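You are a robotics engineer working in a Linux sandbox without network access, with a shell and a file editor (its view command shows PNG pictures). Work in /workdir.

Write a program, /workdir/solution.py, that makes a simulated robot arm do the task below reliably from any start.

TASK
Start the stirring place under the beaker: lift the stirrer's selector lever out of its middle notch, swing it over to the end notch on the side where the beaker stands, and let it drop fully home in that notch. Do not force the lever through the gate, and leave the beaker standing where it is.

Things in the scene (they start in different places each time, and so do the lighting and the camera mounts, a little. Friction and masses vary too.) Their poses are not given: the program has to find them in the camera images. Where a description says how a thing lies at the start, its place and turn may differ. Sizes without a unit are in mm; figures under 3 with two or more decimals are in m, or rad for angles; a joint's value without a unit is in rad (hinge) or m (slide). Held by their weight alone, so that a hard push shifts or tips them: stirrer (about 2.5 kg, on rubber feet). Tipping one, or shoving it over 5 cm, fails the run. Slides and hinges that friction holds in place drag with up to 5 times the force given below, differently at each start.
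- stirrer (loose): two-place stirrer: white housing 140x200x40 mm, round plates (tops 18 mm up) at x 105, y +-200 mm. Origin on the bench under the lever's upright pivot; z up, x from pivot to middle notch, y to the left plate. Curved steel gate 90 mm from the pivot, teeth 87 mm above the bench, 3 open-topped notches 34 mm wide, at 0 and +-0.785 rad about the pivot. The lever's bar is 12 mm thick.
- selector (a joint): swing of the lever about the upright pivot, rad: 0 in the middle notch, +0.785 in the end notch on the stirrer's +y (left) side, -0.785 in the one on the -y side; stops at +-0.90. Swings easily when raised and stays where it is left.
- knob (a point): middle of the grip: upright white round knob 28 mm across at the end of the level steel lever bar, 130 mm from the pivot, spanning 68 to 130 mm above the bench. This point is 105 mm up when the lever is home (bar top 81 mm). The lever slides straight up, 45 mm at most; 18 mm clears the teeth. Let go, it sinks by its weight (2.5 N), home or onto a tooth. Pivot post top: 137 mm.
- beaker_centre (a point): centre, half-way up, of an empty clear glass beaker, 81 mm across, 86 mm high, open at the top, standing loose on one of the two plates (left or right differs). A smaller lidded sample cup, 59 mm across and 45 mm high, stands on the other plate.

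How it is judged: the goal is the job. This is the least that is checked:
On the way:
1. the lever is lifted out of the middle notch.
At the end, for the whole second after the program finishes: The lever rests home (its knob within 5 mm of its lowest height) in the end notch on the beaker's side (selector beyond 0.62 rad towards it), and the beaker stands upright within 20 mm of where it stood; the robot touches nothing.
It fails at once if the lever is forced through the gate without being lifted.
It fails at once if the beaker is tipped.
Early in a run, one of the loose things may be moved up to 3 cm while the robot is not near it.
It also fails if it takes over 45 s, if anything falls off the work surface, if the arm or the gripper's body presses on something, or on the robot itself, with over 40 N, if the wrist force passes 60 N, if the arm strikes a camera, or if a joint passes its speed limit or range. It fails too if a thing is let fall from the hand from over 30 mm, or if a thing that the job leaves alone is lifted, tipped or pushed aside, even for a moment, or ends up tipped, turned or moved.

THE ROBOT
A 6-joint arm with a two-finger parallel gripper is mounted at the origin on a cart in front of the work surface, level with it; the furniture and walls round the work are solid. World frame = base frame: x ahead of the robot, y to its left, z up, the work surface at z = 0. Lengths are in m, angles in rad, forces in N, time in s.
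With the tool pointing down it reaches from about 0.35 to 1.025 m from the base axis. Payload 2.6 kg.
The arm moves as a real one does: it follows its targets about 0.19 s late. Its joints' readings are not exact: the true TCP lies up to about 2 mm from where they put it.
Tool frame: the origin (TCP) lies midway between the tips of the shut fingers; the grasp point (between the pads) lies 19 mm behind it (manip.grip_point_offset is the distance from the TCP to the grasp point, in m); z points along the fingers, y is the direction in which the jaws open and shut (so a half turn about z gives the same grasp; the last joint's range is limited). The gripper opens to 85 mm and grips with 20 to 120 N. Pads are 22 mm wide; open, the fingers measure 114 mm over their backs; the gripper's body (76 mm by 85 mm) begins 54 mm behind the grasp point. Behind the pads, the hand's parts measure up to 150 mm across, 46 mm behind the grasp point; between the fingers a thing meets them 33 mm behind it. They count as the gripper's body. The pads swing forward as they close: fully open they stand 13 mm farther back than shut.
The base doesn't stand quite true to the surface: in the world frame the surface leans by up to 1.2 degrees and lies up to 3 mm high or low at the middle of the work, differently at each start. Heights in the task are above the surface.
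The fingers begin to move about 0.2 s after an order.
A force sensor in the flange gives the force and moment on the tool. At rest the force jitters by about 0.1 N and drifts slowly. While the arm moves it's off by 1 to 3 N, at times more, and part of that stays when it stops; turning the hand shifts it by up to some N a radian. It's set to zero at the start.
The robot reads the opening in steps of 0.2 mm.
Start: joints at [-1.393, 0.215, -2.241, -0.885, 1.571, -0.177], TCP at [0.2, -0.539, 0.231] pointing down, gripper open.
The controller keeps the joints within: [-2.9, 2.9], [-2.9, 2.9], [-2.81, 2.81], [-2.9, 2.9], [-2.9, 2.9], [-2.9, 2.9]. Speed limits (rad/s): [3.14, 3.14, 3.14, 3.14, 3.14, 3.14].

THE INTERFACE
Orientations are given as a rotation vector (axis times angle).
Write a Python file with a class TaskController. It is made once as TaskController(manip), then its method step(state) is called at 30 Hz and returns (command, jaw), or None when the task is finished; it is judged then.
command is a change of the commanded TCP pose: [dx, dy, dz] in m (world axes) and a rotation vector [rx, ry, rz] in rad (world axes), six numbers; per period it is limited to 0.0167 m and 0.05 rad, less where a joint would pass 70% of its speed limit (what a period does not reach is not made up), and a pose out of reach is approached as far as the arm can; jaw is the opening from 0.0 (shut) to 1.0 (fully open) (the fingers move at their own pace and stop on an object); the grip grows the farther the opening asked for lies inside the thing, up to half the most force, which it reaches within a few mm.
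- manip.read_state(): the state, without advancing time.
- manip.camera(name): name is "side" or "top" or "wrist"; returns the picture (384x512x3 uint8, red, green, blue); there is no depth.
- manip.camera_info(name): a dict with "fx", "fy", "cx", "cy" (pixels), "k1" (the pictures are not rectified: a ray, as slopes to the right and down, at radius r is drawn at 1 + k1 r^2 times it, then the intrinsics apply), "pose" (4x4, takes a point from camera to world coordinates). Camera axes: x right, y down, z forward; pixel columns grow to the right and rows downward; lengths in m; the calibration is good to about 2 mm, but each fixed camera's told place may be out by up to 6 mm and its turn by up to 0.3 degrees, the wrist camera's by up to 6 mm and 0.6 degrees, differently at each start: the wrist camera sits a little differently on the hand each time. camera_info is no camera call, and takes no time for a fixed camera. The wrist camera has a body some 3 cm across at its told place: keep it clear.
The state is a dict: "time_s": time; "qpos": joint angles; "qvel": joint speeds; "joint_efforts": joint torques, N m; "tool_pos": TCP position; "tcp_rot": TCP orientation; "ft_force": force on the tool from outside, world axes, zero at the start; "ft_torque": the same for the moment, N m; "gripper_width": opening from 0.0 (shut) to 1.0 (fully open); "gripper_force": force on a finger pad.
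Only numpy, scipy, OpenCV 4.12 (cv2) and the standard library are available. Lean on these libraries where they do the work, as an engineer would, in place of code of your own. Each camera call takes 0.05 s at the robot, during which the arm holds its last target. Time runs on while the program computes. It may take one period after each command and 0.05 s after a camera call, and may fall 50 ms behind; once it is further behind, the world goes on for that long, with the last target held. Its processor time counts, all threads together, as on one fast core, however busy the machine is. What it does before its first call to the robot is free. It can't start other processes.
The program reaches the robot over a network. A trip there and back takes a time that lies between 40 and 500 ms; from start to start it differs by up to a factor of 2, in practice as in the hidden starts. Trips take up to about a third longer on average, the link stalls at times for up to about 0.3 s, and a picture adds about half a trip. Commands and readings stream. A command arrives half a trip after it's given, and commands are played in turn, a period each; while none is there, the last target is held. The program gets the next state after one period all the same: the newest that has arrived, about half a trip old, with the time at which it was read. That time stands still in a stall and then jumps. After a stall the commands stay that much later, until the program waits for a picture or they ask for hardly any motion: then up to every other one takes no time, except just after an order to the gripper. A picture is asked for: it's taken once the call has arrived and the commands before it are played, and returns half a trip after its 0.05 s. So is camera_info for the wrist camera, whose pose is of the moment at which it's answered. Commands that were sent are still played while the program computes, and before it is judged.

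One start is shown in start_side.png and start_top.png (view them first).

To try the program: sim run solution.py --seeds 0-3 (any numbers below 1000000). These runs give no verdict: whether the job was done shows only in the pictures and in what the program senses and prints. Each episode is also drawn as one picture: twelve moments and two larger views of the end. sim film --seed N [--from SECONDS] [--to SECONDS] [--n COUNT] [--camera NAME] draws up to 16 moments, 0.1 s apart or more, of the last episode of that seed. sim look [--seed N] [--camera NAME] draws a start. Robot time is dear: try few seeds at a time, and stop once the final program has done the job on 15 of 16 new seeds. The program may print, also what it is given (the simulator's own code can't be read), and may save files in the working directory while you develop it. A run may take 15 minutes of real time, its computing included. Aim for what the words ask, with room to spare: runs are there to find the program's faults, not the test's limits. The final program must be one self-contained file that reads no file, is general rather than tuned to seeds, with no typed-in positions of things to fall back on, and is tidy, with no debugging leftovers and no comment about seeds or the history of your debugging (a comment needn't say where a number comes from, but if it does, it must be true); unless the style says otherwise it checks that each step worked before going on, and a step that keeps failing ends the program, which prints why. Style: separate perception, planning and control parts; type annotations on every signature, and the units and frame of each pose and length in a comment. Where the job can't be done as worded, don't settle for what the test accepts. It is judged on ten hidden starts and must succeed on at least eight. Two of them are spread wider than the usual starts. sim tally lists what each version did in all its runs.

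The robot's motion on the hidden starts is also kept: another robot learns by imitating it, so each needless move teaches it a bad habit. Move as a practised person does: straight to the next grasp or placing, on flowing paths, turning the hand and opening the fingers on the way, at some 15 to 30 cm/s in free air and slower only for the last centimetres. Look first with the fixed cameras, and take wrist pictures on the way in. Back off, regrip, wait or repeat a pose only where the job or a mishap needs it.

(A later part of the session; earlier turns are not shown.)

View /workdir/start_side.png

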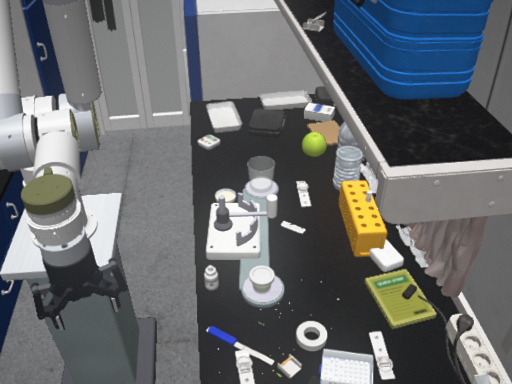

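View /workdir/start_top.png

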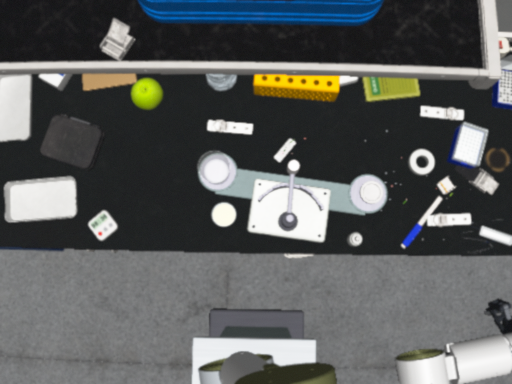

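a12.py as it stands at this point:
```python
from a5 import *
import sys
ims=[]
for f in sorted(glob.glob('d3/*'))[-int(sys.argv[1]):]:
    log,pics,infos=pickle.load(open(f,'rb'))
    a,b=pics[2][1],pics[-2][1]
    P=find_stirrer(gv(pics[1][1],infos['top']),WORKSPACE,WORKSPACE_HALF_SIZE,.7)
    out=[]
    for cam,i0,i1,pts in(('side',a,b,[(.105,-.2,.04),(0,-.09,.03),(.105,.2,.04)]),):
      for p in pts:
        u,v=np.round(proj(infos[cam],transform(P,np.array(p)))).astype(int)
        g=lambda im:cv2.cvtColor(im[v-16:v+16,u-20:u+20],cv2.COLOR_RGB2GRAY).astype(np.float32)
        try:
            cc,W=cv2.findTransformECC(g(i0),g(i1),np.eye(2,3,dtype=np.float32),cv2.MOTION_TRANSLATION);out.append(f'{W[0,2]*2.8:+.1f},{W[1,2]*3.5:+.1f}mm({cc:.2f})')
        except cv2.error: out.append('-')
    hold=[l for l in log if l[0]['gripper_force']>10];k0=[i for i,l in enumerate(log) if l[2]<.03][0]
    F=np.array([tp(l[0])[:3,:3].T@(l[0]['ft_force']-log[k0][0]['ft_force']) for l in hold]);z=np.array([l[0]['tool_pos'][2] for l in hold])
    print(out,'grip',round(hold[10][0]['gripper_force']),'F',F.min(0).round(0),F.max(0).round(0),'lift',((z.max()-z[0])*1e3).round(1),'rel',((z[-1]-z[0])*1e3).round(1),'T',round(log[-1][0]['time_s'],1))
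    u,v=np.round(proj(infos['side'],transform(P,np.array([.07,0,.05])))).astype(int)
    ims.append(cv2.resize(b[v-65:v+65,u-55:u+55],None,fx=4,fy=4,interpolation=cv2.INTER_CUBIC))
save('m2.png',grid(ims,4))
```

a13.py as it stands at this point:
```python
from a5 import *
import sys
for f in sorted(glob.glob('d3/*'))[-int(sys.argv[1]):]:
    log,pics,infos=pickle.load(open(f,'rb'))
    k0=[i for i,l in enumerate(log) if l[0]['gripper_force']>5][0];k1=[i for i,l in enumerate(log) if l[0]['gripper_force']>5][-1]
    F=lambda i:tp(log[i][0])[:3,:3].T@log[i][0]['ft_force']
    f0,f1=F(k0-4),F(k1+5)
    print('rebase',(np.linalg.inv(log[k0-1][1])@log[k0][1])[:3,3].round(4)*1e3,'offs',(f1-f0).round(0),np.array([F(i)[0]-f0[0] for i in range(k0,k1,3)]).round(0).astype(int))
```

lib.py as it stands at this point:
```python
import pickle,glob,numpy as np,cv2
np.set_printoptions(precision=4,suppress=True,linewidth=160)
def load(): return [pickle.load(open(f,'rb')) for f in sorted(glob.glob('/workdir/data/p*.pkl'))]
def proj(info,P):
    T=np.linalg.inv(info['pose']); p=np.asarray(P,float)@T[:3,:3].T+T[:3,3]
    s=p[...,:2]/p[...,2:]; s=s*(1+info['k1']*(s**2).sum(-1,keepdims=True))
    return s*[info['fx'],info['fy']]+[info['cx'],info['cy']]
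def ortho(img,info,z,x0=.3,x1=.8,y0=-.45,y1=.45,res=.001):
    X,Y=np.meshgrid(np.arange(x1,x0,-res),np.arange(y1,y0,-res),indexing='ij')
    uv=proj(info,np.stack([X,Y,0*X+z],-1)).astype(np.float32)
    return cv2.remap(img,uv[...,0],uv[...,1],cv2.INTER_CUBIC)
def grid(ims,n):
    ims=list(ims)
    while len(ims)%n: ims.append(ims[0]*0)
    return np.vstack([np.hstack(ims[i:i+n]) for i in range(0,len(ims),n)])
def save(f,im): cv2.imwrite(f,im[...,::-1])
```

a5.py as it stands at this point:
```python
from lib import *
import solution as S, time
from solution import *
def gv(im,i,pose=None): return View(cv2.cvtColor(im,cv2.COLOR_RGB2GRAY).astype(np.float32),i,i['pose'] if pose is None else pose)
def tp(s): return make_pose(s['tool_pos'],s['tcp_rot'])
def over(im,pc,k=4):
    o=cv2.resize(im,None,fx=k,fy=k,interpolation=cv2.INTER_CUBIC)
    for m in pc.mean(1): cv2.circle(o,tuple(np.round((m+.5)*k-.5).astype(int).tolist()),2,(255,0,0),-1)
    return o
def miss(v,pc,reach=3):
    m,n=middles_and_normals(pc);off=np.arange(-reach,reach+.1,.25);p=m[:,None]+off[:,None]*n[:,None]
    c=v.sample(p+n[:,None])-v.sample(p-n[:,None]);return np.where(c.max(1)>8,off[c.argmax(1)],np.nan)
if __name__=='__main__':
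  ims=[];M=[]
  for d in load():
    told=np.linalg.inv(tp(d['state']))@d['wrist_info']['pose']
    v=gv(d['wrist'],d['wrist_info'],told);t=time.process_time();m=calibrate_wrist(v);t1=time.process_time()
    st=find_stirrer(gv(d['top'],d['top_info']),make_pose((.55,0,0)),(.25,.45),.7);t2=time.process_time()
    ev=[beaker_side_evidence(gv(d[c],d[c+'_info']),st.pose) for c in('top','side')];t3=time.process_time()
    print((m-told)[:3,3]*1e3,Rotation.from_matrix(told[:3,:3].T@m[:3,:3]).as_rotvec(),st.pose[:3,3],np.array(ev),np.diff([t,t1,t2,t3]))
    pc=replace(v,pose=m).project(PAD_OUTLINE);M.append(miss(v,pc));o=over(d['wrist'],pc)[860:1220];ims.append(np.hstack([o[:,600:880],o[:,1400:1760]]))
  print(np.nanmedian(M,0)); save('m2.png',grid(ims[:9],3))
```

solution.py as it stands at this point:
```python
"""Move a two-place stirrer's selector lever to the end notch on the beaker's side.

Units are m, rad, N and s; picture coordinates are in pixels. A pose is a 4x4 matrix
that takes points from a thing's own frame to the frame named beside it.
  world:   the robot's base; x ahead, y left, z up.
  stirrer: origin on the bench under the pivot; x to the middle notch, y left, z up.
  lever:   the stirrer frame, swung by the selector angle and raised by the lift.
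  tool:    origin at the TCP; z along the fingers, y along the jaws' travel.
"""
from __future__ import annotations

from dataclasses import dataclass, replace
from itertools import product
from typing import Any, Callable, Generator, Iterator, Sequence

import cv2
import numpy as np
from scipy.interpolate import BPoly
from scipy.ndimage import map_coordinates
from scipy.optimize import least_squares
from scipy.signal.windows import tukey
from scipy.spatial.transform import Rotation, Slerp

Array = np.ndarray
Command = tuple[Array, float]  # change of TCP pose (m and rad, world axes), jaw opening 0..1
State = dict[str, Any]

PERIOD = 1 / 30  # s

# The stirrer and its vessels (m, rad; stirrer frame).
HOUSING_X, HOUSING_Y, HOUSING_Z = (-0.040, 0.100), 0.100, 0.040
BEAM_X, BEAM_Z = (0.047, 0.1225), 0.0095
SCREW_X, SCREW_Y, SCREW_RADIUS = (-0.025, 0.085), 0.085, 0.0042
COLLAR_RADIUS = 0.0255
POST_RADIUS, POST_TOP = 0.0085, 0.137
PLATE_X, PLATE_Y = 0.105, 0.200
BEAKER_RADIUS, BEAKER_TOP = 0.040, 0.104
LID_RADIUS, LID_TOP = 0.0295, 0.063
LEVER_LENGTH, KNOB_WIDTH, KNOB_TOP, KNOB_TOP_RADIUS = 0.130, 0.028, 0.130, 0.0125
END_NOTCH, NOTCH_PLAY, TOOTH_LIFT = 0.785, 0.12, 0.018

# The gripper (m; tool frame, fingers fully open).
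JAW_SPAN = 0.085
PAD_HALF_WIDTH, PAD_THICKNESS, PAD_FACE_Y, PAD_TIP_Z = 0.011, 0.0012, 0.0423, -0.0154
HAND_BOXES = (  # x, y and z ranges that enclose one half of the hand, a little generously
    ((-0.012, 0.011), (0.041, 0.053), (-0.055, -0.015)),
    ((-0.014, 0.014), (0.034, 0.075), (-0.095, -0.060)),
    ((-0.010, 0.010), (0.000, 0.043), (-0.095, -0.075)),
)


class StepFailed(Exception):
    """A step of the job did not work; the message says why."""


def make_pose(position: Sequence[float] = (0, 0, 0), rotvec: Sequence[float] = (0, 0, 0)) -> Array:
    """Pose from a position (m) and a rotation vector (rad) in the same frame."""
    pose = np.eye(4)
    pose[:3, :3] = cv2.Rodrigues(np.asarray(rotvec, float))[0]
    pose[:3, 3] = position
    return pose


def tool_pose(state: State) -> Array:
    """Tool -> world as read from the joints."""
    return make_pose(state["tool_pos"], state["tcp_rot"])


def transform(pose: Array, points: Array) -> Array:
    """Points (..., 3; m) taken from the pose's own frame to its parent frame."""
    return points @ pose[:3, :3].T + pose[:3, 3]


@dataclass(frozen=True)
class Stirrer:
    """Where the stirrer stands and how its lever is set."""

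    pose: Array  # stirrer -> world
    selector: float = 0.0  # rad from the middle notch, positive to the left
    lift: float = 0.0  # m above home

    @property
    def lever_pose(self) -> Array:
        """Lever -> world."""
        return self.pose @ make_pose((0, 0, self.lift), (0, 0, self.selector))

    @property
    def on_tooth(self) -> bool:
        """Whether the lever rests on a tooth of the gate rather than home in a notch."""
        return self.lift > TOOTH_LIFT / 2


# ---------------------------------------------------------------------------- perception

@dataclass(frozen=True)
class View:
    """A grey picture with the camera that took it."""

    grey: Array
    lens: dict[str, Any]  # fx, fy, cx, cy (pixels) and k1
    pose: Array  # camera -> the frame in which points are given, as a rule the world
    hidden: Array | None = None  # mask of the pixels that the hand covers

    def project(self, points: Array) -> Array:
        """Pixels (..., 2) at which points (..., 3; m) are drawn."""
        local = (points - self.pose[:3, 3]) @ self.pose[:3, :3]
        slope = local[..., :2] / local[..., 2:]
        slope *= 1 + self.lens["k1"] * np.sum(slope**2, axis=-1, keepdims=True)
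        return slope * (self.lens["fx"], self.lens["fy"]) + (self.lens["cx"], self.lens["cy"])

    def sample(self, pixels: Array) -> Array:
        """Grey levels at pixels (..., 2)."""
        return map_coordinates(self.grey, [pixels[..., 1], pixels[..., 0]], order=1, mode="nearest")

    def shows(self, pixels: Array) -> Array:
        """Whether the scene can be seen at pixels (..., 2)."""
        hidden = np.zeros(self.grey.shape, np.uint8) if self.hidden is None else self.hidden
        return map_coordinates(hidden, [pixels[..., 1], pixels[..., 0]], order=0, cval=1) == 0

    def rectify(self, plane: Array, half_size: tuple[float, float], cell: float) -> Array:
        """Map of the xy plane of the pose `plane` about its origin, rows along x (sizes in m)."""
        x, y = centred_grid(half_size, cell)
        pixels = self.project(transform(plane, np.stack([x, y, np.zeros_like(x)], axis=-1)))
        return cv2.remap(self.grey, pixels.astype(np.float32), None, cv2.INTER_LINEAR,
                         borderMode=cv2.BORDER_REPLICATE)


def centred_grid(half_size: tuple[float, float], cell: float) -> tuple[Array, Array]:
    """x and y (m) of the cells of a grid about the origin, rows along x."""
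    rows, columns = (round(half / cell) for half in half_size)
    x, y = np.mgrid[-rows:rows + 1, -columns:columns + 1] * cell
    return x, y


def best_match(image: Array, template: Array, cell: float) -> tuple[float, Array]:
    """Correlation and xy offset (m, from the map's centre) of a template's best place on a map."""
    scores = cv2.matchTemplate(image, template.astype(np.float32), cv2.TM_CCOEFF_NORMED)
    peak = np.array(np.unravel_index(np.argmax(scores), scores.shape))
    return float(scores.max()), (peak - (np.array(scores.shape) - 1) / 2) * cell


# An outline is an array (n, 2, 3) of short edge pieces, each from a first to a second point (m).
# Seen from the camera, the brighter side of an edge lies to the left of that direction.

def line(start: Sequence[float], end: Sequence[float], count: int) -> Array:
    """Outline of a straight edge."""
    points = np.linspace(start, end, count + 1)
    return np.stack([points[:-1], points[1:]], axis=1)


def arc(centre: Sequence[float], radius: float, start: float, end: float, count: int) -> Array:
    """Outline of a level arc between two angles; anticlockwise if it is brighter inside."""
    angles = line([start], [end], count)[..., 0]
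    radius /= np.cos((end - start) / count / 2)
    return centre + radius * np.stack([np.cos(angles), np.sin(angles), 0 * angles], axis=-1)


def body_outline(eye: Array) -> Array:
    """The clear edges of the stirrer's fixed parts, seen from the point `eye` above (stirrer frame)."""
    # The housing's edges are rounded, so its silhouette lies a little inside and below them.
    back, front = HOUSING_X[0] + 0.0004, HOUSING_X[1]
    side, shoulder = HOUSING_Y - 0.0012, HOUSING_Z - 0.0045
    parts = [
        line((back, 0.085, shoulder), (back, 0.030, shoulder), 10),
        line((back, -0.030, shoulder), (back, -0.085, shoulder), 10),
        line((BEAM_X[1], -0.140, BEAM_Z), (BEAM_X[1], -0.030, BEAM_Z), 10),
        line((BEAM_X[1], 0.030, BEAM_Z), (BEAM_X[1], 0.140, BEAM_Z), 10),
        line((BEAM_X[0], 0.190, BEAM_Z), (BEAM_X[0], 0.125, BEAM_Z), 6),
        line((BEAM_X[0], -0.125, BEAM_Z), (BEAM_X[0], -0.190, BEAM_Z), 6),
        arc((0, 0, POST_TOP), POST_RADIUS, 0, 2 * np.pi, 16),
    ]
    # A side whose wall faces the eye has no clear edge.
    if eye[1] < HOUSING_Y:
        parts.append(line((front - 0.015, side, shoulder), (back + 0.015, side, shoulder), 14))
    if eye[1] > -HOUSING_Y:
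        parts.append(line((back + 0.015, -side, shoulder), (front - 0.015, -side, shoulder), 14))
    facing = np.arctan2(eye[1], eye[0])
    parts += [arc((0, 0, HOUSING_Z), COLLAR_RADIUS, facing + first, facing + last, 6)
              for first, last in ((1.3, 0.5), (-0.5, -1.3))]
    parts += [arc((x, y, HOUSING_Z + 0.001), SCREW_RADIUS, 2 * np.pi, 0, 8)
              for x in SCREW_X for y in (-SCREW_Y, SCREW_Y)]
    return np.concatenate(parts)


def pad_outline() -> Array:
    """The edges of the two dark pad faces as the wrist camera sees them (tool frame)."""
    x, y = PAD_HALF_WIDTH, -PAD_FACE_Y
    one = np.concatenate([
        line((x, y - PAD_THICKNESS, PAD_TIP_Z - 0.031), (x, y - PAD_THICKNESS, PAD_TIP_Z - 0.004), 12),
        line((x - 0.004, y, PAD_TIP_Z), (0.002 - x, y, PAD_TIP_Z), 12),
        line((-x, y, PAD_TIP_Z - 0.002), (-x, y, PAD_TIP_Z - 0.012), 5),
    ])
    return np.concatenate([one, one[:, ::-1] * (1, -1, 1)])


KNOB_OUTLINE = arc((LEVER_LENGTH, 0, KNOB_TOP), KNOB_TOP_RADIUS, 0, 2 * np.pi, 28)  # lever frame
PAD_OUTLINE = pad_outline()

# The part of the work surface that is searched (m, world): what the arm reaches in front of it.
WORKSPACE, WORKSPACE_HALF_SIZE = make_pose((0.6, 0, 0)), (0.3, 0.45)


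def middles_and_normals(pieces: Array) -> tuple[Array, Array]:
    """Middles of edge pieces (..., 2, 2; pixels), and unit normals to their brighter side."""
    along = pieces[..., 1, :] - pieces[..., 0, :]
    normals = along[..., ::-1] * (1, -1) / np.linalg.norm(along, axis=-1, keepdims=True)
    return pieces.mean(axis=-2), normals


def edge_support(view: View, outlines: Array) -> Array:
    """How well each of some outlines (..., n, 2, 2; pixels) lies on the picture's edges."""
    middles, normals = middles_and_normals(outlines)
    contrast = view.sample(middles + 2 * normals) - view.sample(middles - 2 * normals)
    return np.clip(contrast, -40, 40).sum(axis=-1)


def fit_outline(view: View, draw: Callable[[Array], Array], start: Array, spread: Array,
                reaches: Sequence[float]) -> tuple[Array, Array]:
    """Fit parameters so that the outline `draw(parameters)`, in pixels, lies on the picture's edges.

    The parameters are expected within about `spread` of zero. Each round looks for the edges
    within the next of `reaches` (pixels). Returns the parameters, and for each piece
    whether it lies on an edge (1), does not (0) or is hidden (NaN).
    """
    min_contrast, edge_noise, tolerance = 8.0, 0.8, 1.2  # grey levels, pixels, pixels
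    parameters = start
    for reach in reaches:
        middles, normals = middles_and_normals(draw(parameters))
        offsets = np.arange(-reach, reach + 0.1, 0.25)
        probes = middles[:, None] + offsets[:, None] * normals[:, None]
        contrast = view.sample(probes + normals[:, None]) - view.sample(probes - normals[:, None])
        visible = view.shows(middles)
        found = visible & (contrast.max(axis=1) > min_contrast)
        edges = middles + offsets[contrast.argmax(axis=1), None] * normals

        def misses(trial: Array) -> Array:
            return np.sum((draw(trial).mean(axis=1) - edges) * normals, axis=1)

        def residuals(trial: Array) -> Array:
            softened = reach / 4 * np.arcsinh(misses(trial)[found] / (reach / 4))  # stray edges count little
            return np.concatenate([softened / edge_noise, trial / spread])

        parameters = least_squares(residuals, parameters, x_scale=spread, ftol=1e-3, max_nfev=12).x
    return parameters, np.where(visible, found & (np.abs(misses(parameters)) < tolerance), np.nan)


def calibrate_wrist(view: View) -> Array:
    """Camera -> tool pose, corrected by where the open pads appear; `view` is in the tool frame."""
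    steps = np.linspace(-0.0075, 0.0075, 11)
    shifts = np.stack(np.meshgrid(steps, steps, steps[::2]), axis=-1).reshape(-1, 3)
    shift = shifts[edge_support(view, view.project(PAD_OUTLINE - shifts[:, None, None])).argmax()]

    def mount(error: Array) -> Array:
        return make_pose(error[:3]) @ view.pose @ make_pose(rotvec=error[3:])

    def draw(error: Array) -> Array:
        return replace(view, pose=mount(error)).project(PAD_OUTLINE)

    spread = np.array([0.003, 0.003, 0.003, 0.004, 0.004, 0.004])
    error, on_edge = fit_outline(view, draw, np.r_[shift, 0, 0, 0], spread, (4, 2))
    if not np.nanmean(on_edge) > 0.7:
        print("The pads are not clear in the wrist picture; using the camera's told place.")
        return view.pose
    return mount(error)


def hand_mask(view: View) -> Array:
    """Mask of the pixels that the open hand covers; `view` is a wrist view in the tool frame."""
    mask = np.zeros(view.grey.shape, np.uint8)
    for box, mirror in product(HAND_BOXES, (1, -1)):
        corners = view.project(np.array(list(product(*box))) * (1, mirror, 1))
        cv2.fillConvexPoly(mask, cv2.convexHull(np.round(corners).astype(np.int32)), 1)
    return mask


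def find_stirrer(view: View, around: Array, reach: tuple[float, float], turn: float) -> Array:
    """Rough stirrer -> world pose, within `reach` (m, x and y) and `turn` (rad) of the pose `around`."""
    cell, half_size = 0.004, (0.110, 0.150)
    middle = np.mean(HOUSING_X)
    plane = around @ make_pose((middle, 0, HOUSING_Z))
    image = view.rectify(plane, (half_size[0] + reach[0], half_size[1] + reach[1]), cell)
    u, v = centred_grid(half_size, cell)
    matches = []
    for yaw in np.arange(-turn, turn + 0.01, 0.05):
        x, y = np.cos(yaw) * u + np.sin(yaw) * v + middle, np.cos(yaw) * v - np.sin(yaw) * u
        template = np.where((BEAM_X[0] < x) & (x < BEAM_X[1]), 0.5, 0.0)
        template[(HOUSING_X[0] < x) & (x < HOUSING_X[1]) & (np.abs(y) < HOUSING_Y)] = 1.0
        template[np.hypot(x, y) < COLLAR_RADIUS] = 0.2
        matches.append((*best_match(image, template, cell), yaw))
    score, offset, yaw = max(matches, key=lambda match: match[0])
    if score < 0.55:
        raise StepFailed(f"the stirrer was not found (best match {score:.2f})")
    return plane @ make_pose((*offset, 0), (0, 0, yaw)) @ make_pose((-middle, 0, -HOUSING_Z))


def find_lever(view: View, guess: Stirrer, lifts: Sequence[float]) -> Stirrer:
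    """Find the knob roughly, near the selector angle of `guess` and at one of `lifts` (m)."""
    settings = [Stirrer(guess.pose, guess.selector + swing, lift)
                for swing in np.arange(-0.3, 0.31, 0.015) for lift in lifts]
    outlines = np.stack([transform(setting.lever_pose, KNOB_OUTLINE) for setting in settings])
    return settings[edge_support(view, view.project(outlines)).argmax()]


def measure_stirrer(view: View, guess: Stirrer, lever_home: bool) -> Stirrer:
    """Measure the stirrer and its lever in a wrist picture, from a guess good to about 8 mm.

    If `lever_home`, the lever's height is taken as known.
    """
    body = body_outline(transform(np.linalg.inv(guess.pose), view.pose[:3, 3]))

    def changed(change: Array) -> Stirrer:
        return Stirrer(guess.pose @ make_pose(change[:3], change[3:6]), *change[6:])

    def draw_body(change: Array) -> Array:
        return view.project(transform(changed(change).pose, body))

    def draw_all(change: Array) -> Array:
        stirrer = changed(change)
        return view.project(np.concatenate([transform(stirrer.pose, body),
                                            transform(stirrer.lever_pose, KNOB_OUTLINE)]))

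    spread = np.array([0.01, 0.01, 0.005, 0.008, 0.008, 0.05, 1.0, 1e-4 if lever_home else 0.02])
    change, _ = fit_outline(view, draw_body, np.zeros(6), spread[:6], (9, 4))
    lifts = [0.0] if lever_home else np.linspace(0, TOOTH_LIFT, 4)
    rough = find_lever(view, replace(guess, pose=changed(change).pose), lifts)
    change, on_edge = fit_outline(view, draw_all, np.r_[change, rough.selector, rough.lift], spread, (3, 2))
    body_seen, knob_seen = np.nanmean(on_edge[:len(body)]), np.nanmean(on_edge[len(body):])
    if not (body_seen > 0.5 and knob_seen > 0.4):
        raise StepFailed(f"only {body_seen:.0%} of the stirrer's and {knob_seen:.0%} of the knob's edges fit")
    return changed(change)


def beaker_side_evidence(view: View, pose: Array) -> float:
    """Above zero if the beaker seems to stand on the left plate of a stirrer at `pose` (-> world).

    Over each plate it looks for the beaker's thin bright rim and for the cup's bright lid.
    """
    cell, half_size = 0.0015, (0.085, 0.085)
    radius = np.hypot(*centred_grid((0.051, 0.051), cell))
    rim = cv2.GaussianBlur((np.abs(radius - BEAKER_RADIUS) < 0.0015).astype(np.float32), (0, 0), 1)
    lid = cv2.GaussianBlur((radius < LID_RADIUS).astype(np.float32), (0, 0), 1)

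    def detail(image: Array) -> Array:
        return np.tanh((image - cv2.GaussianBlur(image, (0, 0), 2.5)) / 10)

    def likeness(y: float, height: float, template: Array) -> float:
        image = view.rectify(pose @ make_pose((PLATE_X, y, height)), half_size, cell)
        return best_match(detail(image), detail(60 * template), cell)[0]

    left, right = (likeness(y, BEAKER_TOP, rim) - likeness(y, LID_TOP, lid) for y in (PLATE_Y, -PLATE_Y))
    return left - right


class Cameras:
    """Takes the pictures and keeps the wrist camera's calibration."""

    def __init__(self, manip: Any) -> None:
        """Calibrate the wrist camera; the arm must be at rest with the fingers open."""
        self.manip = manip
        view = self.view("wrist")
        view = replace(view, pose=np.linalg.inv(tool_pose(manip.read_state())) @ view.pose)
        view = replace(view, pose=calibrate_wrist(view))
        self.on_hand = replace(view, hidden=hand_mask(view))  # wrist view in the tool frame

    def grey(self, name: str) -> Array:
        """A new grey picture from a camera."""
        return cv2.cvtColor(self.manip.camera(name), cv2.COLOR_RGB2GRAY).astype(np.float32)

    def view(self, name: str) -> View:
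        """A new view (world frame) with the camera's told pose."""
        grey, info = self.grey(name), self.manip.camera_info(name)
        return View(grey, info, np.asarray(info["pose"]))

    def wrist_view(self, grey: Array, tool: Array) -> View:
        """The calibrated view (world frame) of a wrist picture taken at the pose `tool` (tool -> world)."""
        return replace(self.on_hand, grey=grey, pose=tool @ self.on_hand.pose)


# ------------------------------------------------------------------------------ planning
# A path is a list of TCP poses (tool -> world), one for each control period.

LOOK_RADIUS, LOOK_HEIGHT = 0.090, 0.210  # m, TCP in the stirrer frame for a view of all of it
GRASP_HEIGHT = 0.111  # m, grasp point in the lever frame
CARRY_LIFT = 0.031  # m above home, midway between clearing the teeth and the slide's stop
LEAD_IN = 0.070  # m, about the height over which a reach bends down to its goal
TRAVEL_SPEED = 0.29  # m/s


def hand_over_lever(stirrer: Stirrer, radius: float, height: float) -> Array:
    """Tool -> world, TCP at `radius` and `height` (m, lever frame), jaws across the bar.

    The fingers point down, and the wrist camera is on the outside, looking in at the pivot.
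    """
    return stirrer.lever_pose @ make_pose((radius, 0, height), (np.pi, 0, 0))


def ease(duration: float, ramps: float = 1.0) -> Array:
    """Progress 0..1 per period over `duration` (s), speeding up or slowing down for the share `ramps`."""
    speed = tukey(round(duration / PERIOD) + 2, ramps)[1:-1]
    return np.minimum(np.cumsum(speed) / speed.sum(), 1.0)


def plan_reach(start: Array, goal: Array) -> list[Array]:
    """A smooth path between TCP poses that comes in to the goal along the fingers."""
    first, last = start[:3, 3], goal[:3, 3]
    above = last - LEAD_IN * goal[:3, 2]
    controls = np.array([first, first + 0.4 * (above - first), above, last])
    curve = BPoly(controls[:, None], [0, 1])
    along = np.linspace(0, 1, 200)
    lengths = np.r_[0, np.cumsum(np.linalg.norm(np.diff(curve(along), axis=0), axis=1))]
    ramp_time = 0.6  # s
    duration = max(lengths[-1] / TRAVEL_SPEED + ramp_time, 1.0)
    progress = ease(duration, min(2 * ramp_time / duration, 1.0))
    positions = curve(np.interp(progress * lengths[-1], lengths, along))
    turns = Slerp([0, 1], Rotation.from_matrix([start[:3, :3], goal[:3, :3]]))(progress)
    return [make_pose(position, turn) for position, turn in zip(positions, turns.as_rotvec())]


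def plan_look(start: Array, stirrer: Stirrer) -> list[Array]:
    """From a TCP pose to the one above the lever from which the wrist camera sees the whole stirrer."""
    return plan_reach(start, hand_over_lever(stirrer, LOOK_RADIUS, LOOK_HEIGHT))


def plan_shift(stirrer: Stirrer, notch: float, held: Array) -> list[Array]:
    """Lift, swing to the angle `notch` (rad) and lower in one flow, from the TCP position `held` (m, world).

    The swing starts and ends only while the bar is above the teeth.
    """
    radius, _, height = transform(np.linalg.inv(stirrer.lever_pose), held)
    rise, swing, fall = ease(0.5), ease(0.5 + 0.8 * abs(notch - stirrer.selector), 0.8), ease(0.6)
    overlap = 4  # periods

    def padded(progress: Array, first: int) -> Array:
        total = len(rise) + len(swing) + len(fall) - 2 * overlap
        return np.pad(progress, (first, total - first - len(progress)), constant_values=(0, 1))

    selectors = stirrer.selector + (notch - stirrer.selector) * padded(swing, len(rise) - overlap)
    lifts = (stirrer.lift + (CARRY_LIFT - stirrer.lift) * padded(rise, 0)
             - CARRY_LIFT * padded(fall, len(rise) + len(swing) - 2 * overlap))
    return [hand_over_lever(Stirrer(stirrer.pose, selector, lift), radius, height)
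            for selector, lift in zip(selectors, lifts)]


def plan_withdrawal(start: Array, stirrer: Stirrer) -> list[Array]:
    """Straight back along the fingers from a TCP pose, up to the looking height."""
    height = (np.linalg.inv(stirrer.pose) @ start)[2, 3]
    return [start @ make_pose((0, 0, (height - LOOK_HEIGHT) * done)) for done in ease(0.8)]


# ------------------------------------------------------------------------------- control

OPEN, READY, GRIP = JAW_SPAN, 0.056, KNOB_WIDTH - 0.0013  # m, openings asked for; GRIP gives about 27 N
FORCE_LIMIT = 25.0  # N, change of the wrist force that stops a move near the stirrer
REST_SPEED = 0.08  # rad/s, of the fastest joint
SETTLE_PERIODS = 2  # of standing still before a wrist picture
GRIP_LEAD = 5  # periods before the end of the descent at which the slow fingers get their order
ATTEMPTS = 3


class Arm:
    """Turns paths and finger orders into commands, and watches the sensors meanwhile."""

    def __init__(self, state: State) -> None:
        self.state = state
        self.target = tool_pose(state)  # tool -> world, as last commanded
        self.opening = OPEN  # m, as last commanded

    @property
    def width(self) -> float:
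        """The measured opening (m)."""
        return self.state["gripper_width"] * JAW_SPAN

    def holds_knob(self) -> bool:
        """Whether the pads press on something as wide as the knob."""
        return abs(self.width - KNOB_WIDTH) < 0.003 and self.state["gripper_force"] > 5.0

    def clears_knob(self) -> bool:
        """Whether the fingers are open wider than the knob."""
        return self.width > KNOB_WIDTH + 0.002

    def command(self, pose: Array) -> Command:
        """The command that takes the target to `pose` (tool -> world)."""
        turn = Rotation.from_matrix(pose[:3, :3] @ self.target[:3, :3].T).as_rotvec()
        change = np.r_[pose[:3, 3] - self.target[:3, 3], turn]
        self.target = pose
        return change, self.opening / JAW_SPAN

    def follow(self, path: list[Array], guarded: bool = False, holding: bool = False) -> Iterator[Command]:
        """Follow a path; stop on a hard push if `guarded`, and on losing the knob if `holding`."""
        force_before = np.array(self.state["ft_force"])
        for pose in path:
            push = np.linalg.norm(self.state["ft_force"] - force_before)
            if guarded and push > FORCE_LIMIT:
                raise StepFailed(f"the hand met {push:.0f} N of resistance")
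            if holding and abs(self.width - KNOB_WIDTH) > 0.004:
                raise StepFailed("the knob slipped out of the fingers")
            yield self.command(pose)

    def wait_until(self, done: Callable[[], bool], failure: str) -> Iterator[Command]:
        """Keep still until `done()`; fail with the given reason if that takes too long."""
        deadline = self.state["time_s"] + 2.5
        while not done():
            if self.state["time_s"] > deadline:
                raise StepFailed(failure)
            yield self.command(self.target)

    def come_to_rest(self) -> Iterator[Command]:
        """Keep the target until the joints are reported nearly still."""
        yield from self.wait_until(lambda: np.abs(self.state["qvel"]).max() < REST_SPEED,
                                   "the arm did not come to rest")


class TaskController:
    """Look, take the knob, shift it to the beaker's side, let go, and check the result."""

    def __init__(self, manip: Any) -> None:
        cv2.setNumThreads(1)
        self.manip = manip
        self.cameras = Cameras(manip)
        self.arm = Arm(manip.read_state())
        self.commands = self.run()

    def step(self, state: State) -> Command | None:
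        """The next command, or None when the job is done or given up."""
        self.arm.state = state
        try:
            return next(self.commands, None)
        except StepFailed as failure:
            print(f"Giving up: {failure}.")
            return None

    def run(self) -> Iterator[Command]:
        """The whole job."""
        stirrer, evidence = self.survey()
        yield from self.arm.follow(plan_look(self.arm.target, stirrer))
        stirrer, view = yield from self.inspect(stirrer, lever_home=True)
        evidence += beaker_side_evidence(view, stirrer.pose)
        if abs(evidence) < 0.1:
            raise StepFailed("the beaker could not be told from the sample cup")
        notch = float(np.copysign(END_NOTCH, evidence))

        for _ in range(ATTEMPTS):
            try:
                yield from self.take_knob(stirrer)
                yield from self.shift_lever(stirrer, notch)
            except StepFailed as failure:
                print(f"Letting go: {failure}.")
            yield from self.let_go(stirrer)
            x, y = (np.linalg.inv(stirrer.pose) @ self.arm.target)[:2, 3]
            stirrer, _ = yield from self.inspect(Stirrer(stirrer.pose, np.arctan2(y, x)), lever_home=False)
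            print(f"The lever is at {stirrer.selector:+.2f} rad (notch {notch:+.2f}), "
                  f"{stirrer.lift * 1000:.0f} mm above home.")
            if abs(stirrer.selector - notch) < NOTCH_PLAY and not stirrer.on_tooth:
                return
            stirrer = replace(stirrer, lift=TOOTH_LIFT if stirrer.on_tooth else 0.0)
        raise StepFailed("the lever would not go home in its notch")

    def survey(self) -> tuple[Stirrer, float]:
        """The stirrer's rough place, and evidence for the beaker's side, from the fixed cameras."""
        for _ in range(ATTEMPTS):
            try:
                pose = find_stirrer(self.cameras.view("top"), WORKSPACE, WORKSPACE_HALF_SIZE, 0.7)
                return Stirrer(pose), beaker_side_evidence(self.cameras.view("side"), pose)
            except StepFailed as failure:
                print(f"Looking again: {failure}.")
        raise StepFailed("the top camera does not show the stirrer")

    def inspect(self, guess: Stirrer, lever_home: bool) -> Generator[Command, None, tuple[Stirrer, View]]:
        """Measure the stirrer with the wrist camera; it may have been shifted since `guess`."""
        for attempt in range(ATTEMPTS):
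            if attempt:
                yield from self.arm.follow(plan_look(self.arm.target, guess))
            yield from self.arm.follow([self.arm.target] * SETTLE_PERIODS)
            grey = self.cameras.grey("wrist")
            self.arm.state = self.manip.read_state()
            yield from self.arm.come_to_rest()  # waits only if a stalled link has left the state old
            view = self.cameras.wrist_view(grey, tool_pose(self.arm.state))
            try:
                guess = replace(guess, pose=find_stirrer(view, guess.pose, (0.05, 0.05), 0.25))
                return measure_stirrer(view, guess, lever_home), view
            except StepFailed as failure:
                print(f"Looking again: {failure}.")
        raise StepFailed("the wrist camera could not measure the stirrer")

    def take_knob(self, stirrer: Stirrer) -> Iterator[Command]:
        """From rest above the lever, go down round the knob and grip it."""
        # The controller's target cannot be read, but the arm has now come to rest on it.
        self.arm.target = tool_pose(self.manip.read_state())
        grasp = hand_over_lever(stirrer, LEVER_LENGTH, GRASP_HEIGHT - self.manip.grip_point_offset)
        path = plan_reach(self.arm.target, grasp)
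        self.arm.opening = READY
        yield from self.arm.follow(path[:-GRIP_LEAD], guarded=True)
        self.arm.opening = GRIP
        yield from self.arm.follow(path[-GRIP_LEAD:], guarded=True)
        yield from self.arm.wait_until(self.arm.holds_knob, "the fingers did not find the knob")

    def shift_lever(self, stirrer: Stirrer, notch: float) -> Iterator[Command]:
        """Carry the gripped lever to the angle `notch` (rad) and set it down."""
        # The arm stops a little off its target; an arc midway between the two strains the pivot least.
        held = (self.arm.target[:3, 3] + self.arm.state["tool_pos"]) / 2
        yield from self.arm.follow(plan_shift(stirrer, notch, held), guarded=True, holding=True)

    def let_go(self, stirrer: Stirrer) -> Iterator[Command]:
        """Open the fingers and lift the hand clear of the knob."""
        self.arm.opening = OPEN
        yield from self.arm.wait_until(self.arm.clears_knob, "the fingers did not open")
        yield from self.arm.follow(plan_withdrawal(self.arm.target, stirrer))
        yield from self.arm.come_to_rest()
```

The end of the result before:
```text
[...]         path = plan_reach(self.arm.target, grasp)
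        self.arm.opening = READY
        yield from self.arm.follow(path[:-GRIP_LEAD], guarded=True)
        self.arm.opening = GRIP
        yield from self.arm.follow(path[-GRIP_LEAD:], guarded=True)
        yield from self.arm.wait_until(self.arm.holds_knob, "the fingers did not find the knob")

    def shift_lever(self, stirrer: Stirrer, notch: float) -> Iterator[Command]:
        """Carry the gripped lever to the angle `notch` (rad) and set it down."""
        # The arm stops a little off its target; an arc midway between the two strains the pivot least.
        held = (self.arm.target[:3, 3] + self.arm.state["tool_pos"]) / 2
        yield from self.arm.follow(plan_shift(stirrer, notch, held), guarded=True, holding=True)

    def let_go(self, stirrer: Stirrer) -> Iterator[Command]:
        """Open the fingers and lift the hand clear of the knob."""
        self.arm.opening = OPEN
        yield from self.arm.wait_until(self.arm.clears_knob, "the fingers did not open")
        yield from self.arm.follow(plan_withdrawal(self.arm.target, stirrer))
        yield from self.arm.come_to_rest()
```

```bash
cd /workdir; sed -i 's/REST_SPEED = 0.08/REST_SPEED = 0.12/' solution.py
inj(){ cat solution.py - logtail.py > $1 <<E


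_sv=TaskController.survey
def _survey(s):
    st,e=_sv(s); return Stirrer(st.pose@make_pose(($2,$3,0),(0,0,$4))),e
TaskController.survey=_survey
_sh=TaskController.shift_lever;_n=[0]
def _shift(s,st,notch):
    _n[0]+=1
    if $5 and _n[0]==1:
        held=s.arm.state['tool_pos']; p=plan_shift(st,notch/2,held)
        yield from s.arm.follow(p[:-10]); raise StepFailed('injected')
    yield from _sh(s,st,notch)
TaskController._sh=None
TaskController.shift_lever=_shift
E
}
inj f1.py 0.033 0 0.0 False; inj f2.py -0.024 0.024 0.15 True; inj f3.py 0.01 -0.032 -0.15 False
sim run f1.py --seeds 30; sim run f2.py --seeds 31; sim run f3.py --seeds 32; python3 a12.py 3; python3 a13.py 3
python3 - <<'E'
from lib import *
ims=[]
for f in sorted(glob.glob('d3/*'))[-3:]:
    log,pics,infos=pickle.load(open(f,'rb')); ims+=[p[1] for p in pics[1:] if p[0]=='wrist']
save('m.png',grid(ims,4))
E
```

View /workdir/m.png

```text
seed 30: ran (11.32 s, 0.06 s of it while the program computed)
  peaks (forces smoothed over 0.04 s; joint_speed as a share of its limit): {'wrist_N': 13.52, 'joint_speed': 0.27}
  printed:
    The lever is at -0.74 rad (notch -0.79), 4 mm above home.
seed 30 drawn, picture: /workdir/pics/film_28_30.png
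1 run
seed 31: ran (16.42 s, 0.16 s of it while the program computed)
  peaks (forces smoothed over 0.04 s; joint_speed as a share of its limit): {'wrist_N': 13.25, 'joint_speed': 0.28}
  printed:
    Letting go: injected.
    The lever is at +0.37 rad (notch +0.79), 19 mm above home.
    The lever is at +0.75 rad (notch +0.79), 3 mm above home.
seed 31 drawn, picture: /workdir/pics/film_29_31.png
1 run
seed 32: ran (11.79 s, 0.07 s of it while the program computed)
  peaks (forces smoothed over 0.04 s; joint_speed as a share of its limit): {'wrist_N': 8.26, 'joint_speed': 0.27}
  printed:
    The lever is at +0.77 rad (notch +0.79), 3 mm above home.
seed 32 drawn, picture: /workdir/pics/film_30_32.png
1 run
['-1.5,+0.4mm(1.00)', '-0.9,-0.3mm(1.00)', '+1.3,+0.3mm(0.69)'] grip 26 F [-0. -3. -5.] [14.  4.  5.] lift 27.5 rel 0.4 T 9.1
['-0.3,+0.1mm(1.00)', '-0.3,+0.5mm(1.00)', '-0.0,-3.9mm(0.86)'] grip 26 F [-9. -5. -9.] [12.  1.  3.] lift 34.9 rel 7.7 T 14.2
['+0.0,-0.0mm(1.00)', '+0.0,+0.0mm(1.00)', '-1.0,-8.8mm(0.87)'] grip 26 F [-7. -4. -4.] [9. 2. 4.] lift 29.2 rel 2.1 T 9.6
rebase [ 1.3  0.  -0.2] offs [ 0. -1. -1.] [ 1  1  2  2  4 13 10  9 10 11  7  6 12 13 13 14 11 10  8  5  7  7  8  6]
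rebase [ 1.3 -0.  -0. ] offs [-0. -1. -0.] [-1 -2 -2 -2 -2  6  2 -2 -3 -4 -7 -7 -6 -4 -5 -8 -8 -2  0  0  0  0  1  0 -2 -1  0 -1  0 -1  0  0  0  0 -1  1  0  1  0 -1  0  0  0  0  0  0  0  0  1 11 11 10  7
  9 13 13 12 12 12  7  8  7  8 10 10]
rebase [ 0.8  0.  -0.1] offs [1. 0. 0.] [-1 -3 -3 -3 -2  8  4  3  1  2  2  3  3 -5 -5 -3 -1 -1 -2 -3 -6 -6 -6 -4 -4]
```

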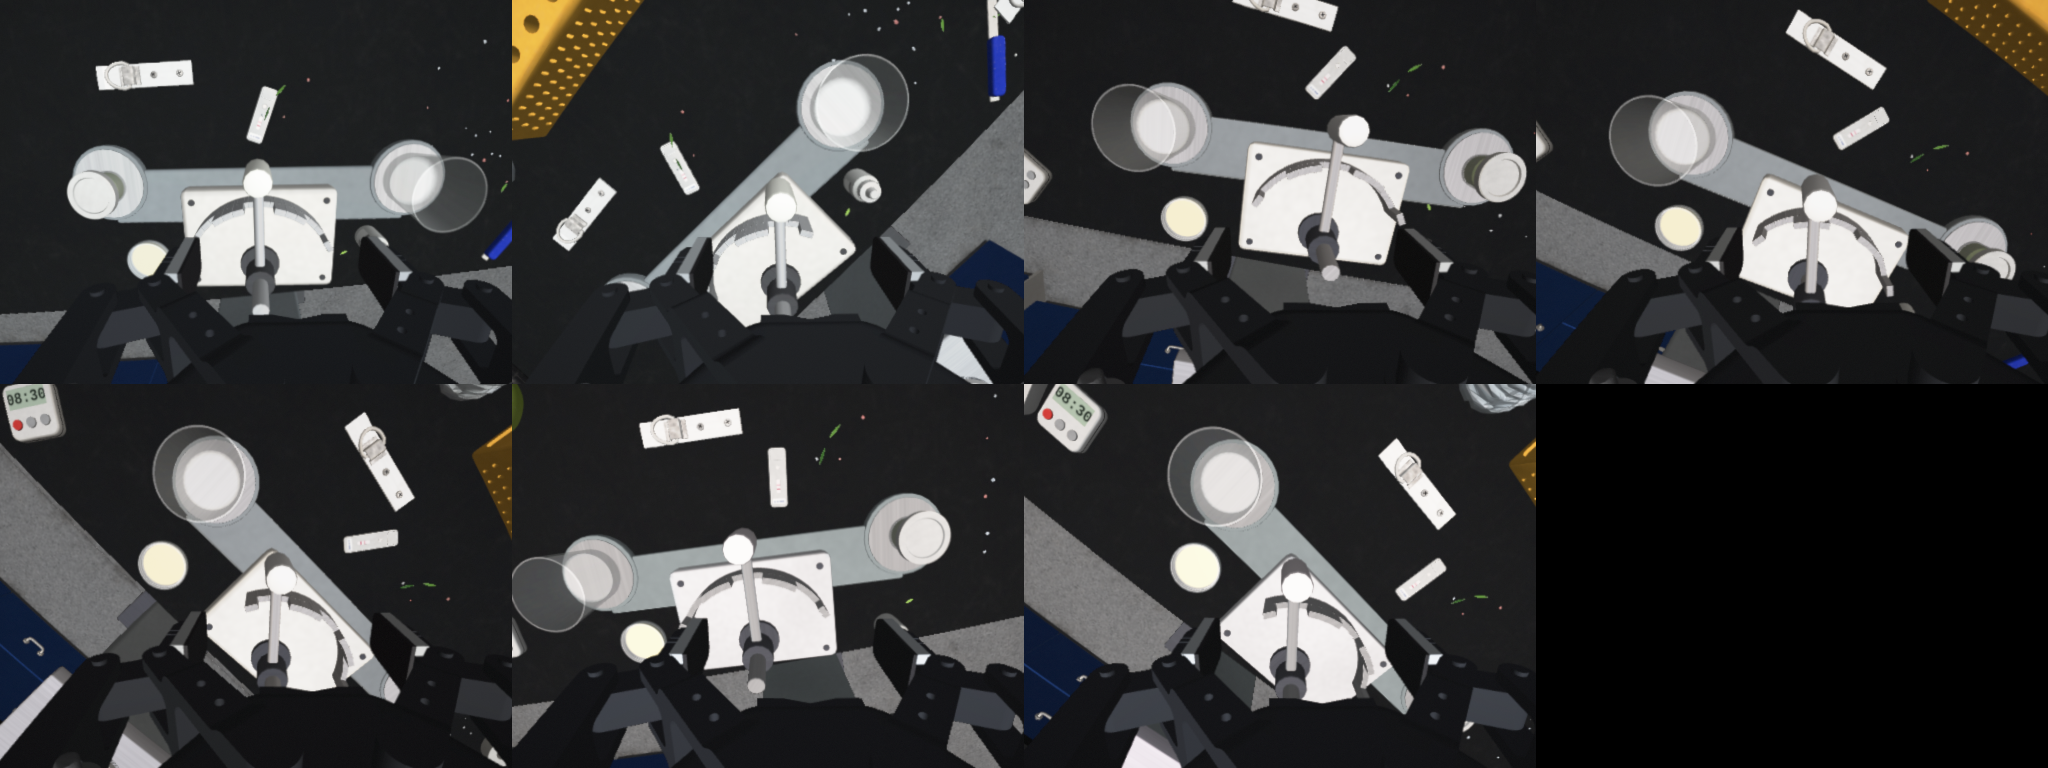

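```bash
cd /workdir; python3 - <<'E'
s=open('solution.py').read()
def rep(a,b):
    global s
    assert a in s,a
    s=s.replace(a,b)
a=s.index("    def follow(");b=s.index("    def wait_until")
s=s[:a]+'''    def extra_force(self, before: Array) -> Array:
        """The force on the tool beyond `before` (N, world axes); fails if that is a hard push."""
        force = self.state["ft_force"] - before
        if np.linalg.norm(force) > FORCE_LIMIT:
            raise StepFailed(f"the hand met {np.linalg.norm(force):.0f} N of resistance")
        return force

    def follow(self, path: list[Array], guarded: bool = False) -> Iterator[Command]:
        """Follow a path; if `guarded`, stop on a hard push."""
        before = np.array(self.state["ft_force"])
        for pose in path:
            if guarded:
                self.extra_force(before)
            yield self.command(pose)

    def carry(self, path: list[Array]) -> Iterator[Command]:
        """Follow a path with the knob in hand, giving way along the bar so as not to drag the stirrer."""
        before = np.array(self.state["ft_force"])
        give = 0.0  # m along the tool's x
        for pose in path:
            if not self.holds_knob():
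                raise StepFailed("the knob slipped out of the fingers")
            pull = self.extra_force(before) @ tool_pose(self.state)[:3, 0]
            pull -= np.clip(pull, -FORCE_NOISE, FORCE_NOISE)
            give = np.clip(give + GIVE_RATE * pull * PERIOD, -GIVE_LIMIT, GIVE_LIMIT)
            yield self.command(pose @ make_pose((give, 0, 0)))

'''+s[b:]
rep("self.arm.follow(plan_shift(stirrer, notch, held), guarded=True, holding=True)","self.arm.carry(plan_shift(stirrer, notch, held))")
rep("REST_SPEED =","FORCE_NOISE = 2.0  # N, too small to give way to\nGIVE_RATE, GIVE_LIMIT = 0.0004, 0.004  # m/s per N, and m at most, of giving way along the bar\nREST_SPEED =")
open('solution.py','w').write(s)
E
cat > a14.py <<'E'
from a5 import *
import sys
ims=[]
for f in sorted(glob.glob('d3/*'))[-int(sys.argv[1]):]:
    log,pics,infos=pickle.load(open(f,'rb'))
    P=find_stirrer(gv(pics[1][1],infos['top']),WORKSPACE,WORKSPACE_HALF_SIZE,.7)
    u,v=np.round(proj(infos['side'],transform(P,np.array([0,0,.085])))).astype(int)
    ims.append(np.hstack([cv2.resize(im[v-22:v+22,u-12:u+10],None,fx=10,fy=10,interpolation=cv2.INTER_CUBIC) for im in(pics[2][1],pics[-2][1])]))
save('m2.png',grid(ims,4))
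E
python3 a14.py 11; python3 - <<'E'
import glob,pickle
for f in sorted(glob.glob('/workdir/d3/*'))[-11:]:
    log,_,_=pickle.load(open(f,'rb')); g=[l[0]['gripper_force'] for l in log]; k=[i for i,x in enumerate(g) if x>5]; print([round(x) for x in g[k[0]-1:k[0]+5]], round(min(g[k[0]:k[0]+45])))
E
```

View /workdir/m2.png

```text
[0, 10, 26, 26, 26, 26] 10
[0, 25, 26, 26, 26, 26] 25
[0, 24, 26, 26, 26, 26] 24
[0, 24, 26, 26, 26, 26] 24
[0, 9, 26, 26, 26, 26] 9
[1, 24, 26, 26, 26, 26] 24
[1, 24, 26, 26, 26, 26] 24
[0, 24, 26, 26, 26, 26] 24
[0, 10, 25, 26, 26, 26] 10
[0, 25, 26, 26, 26, 26] 25
[1, 25, 26, 26, 26, 26] 25
```

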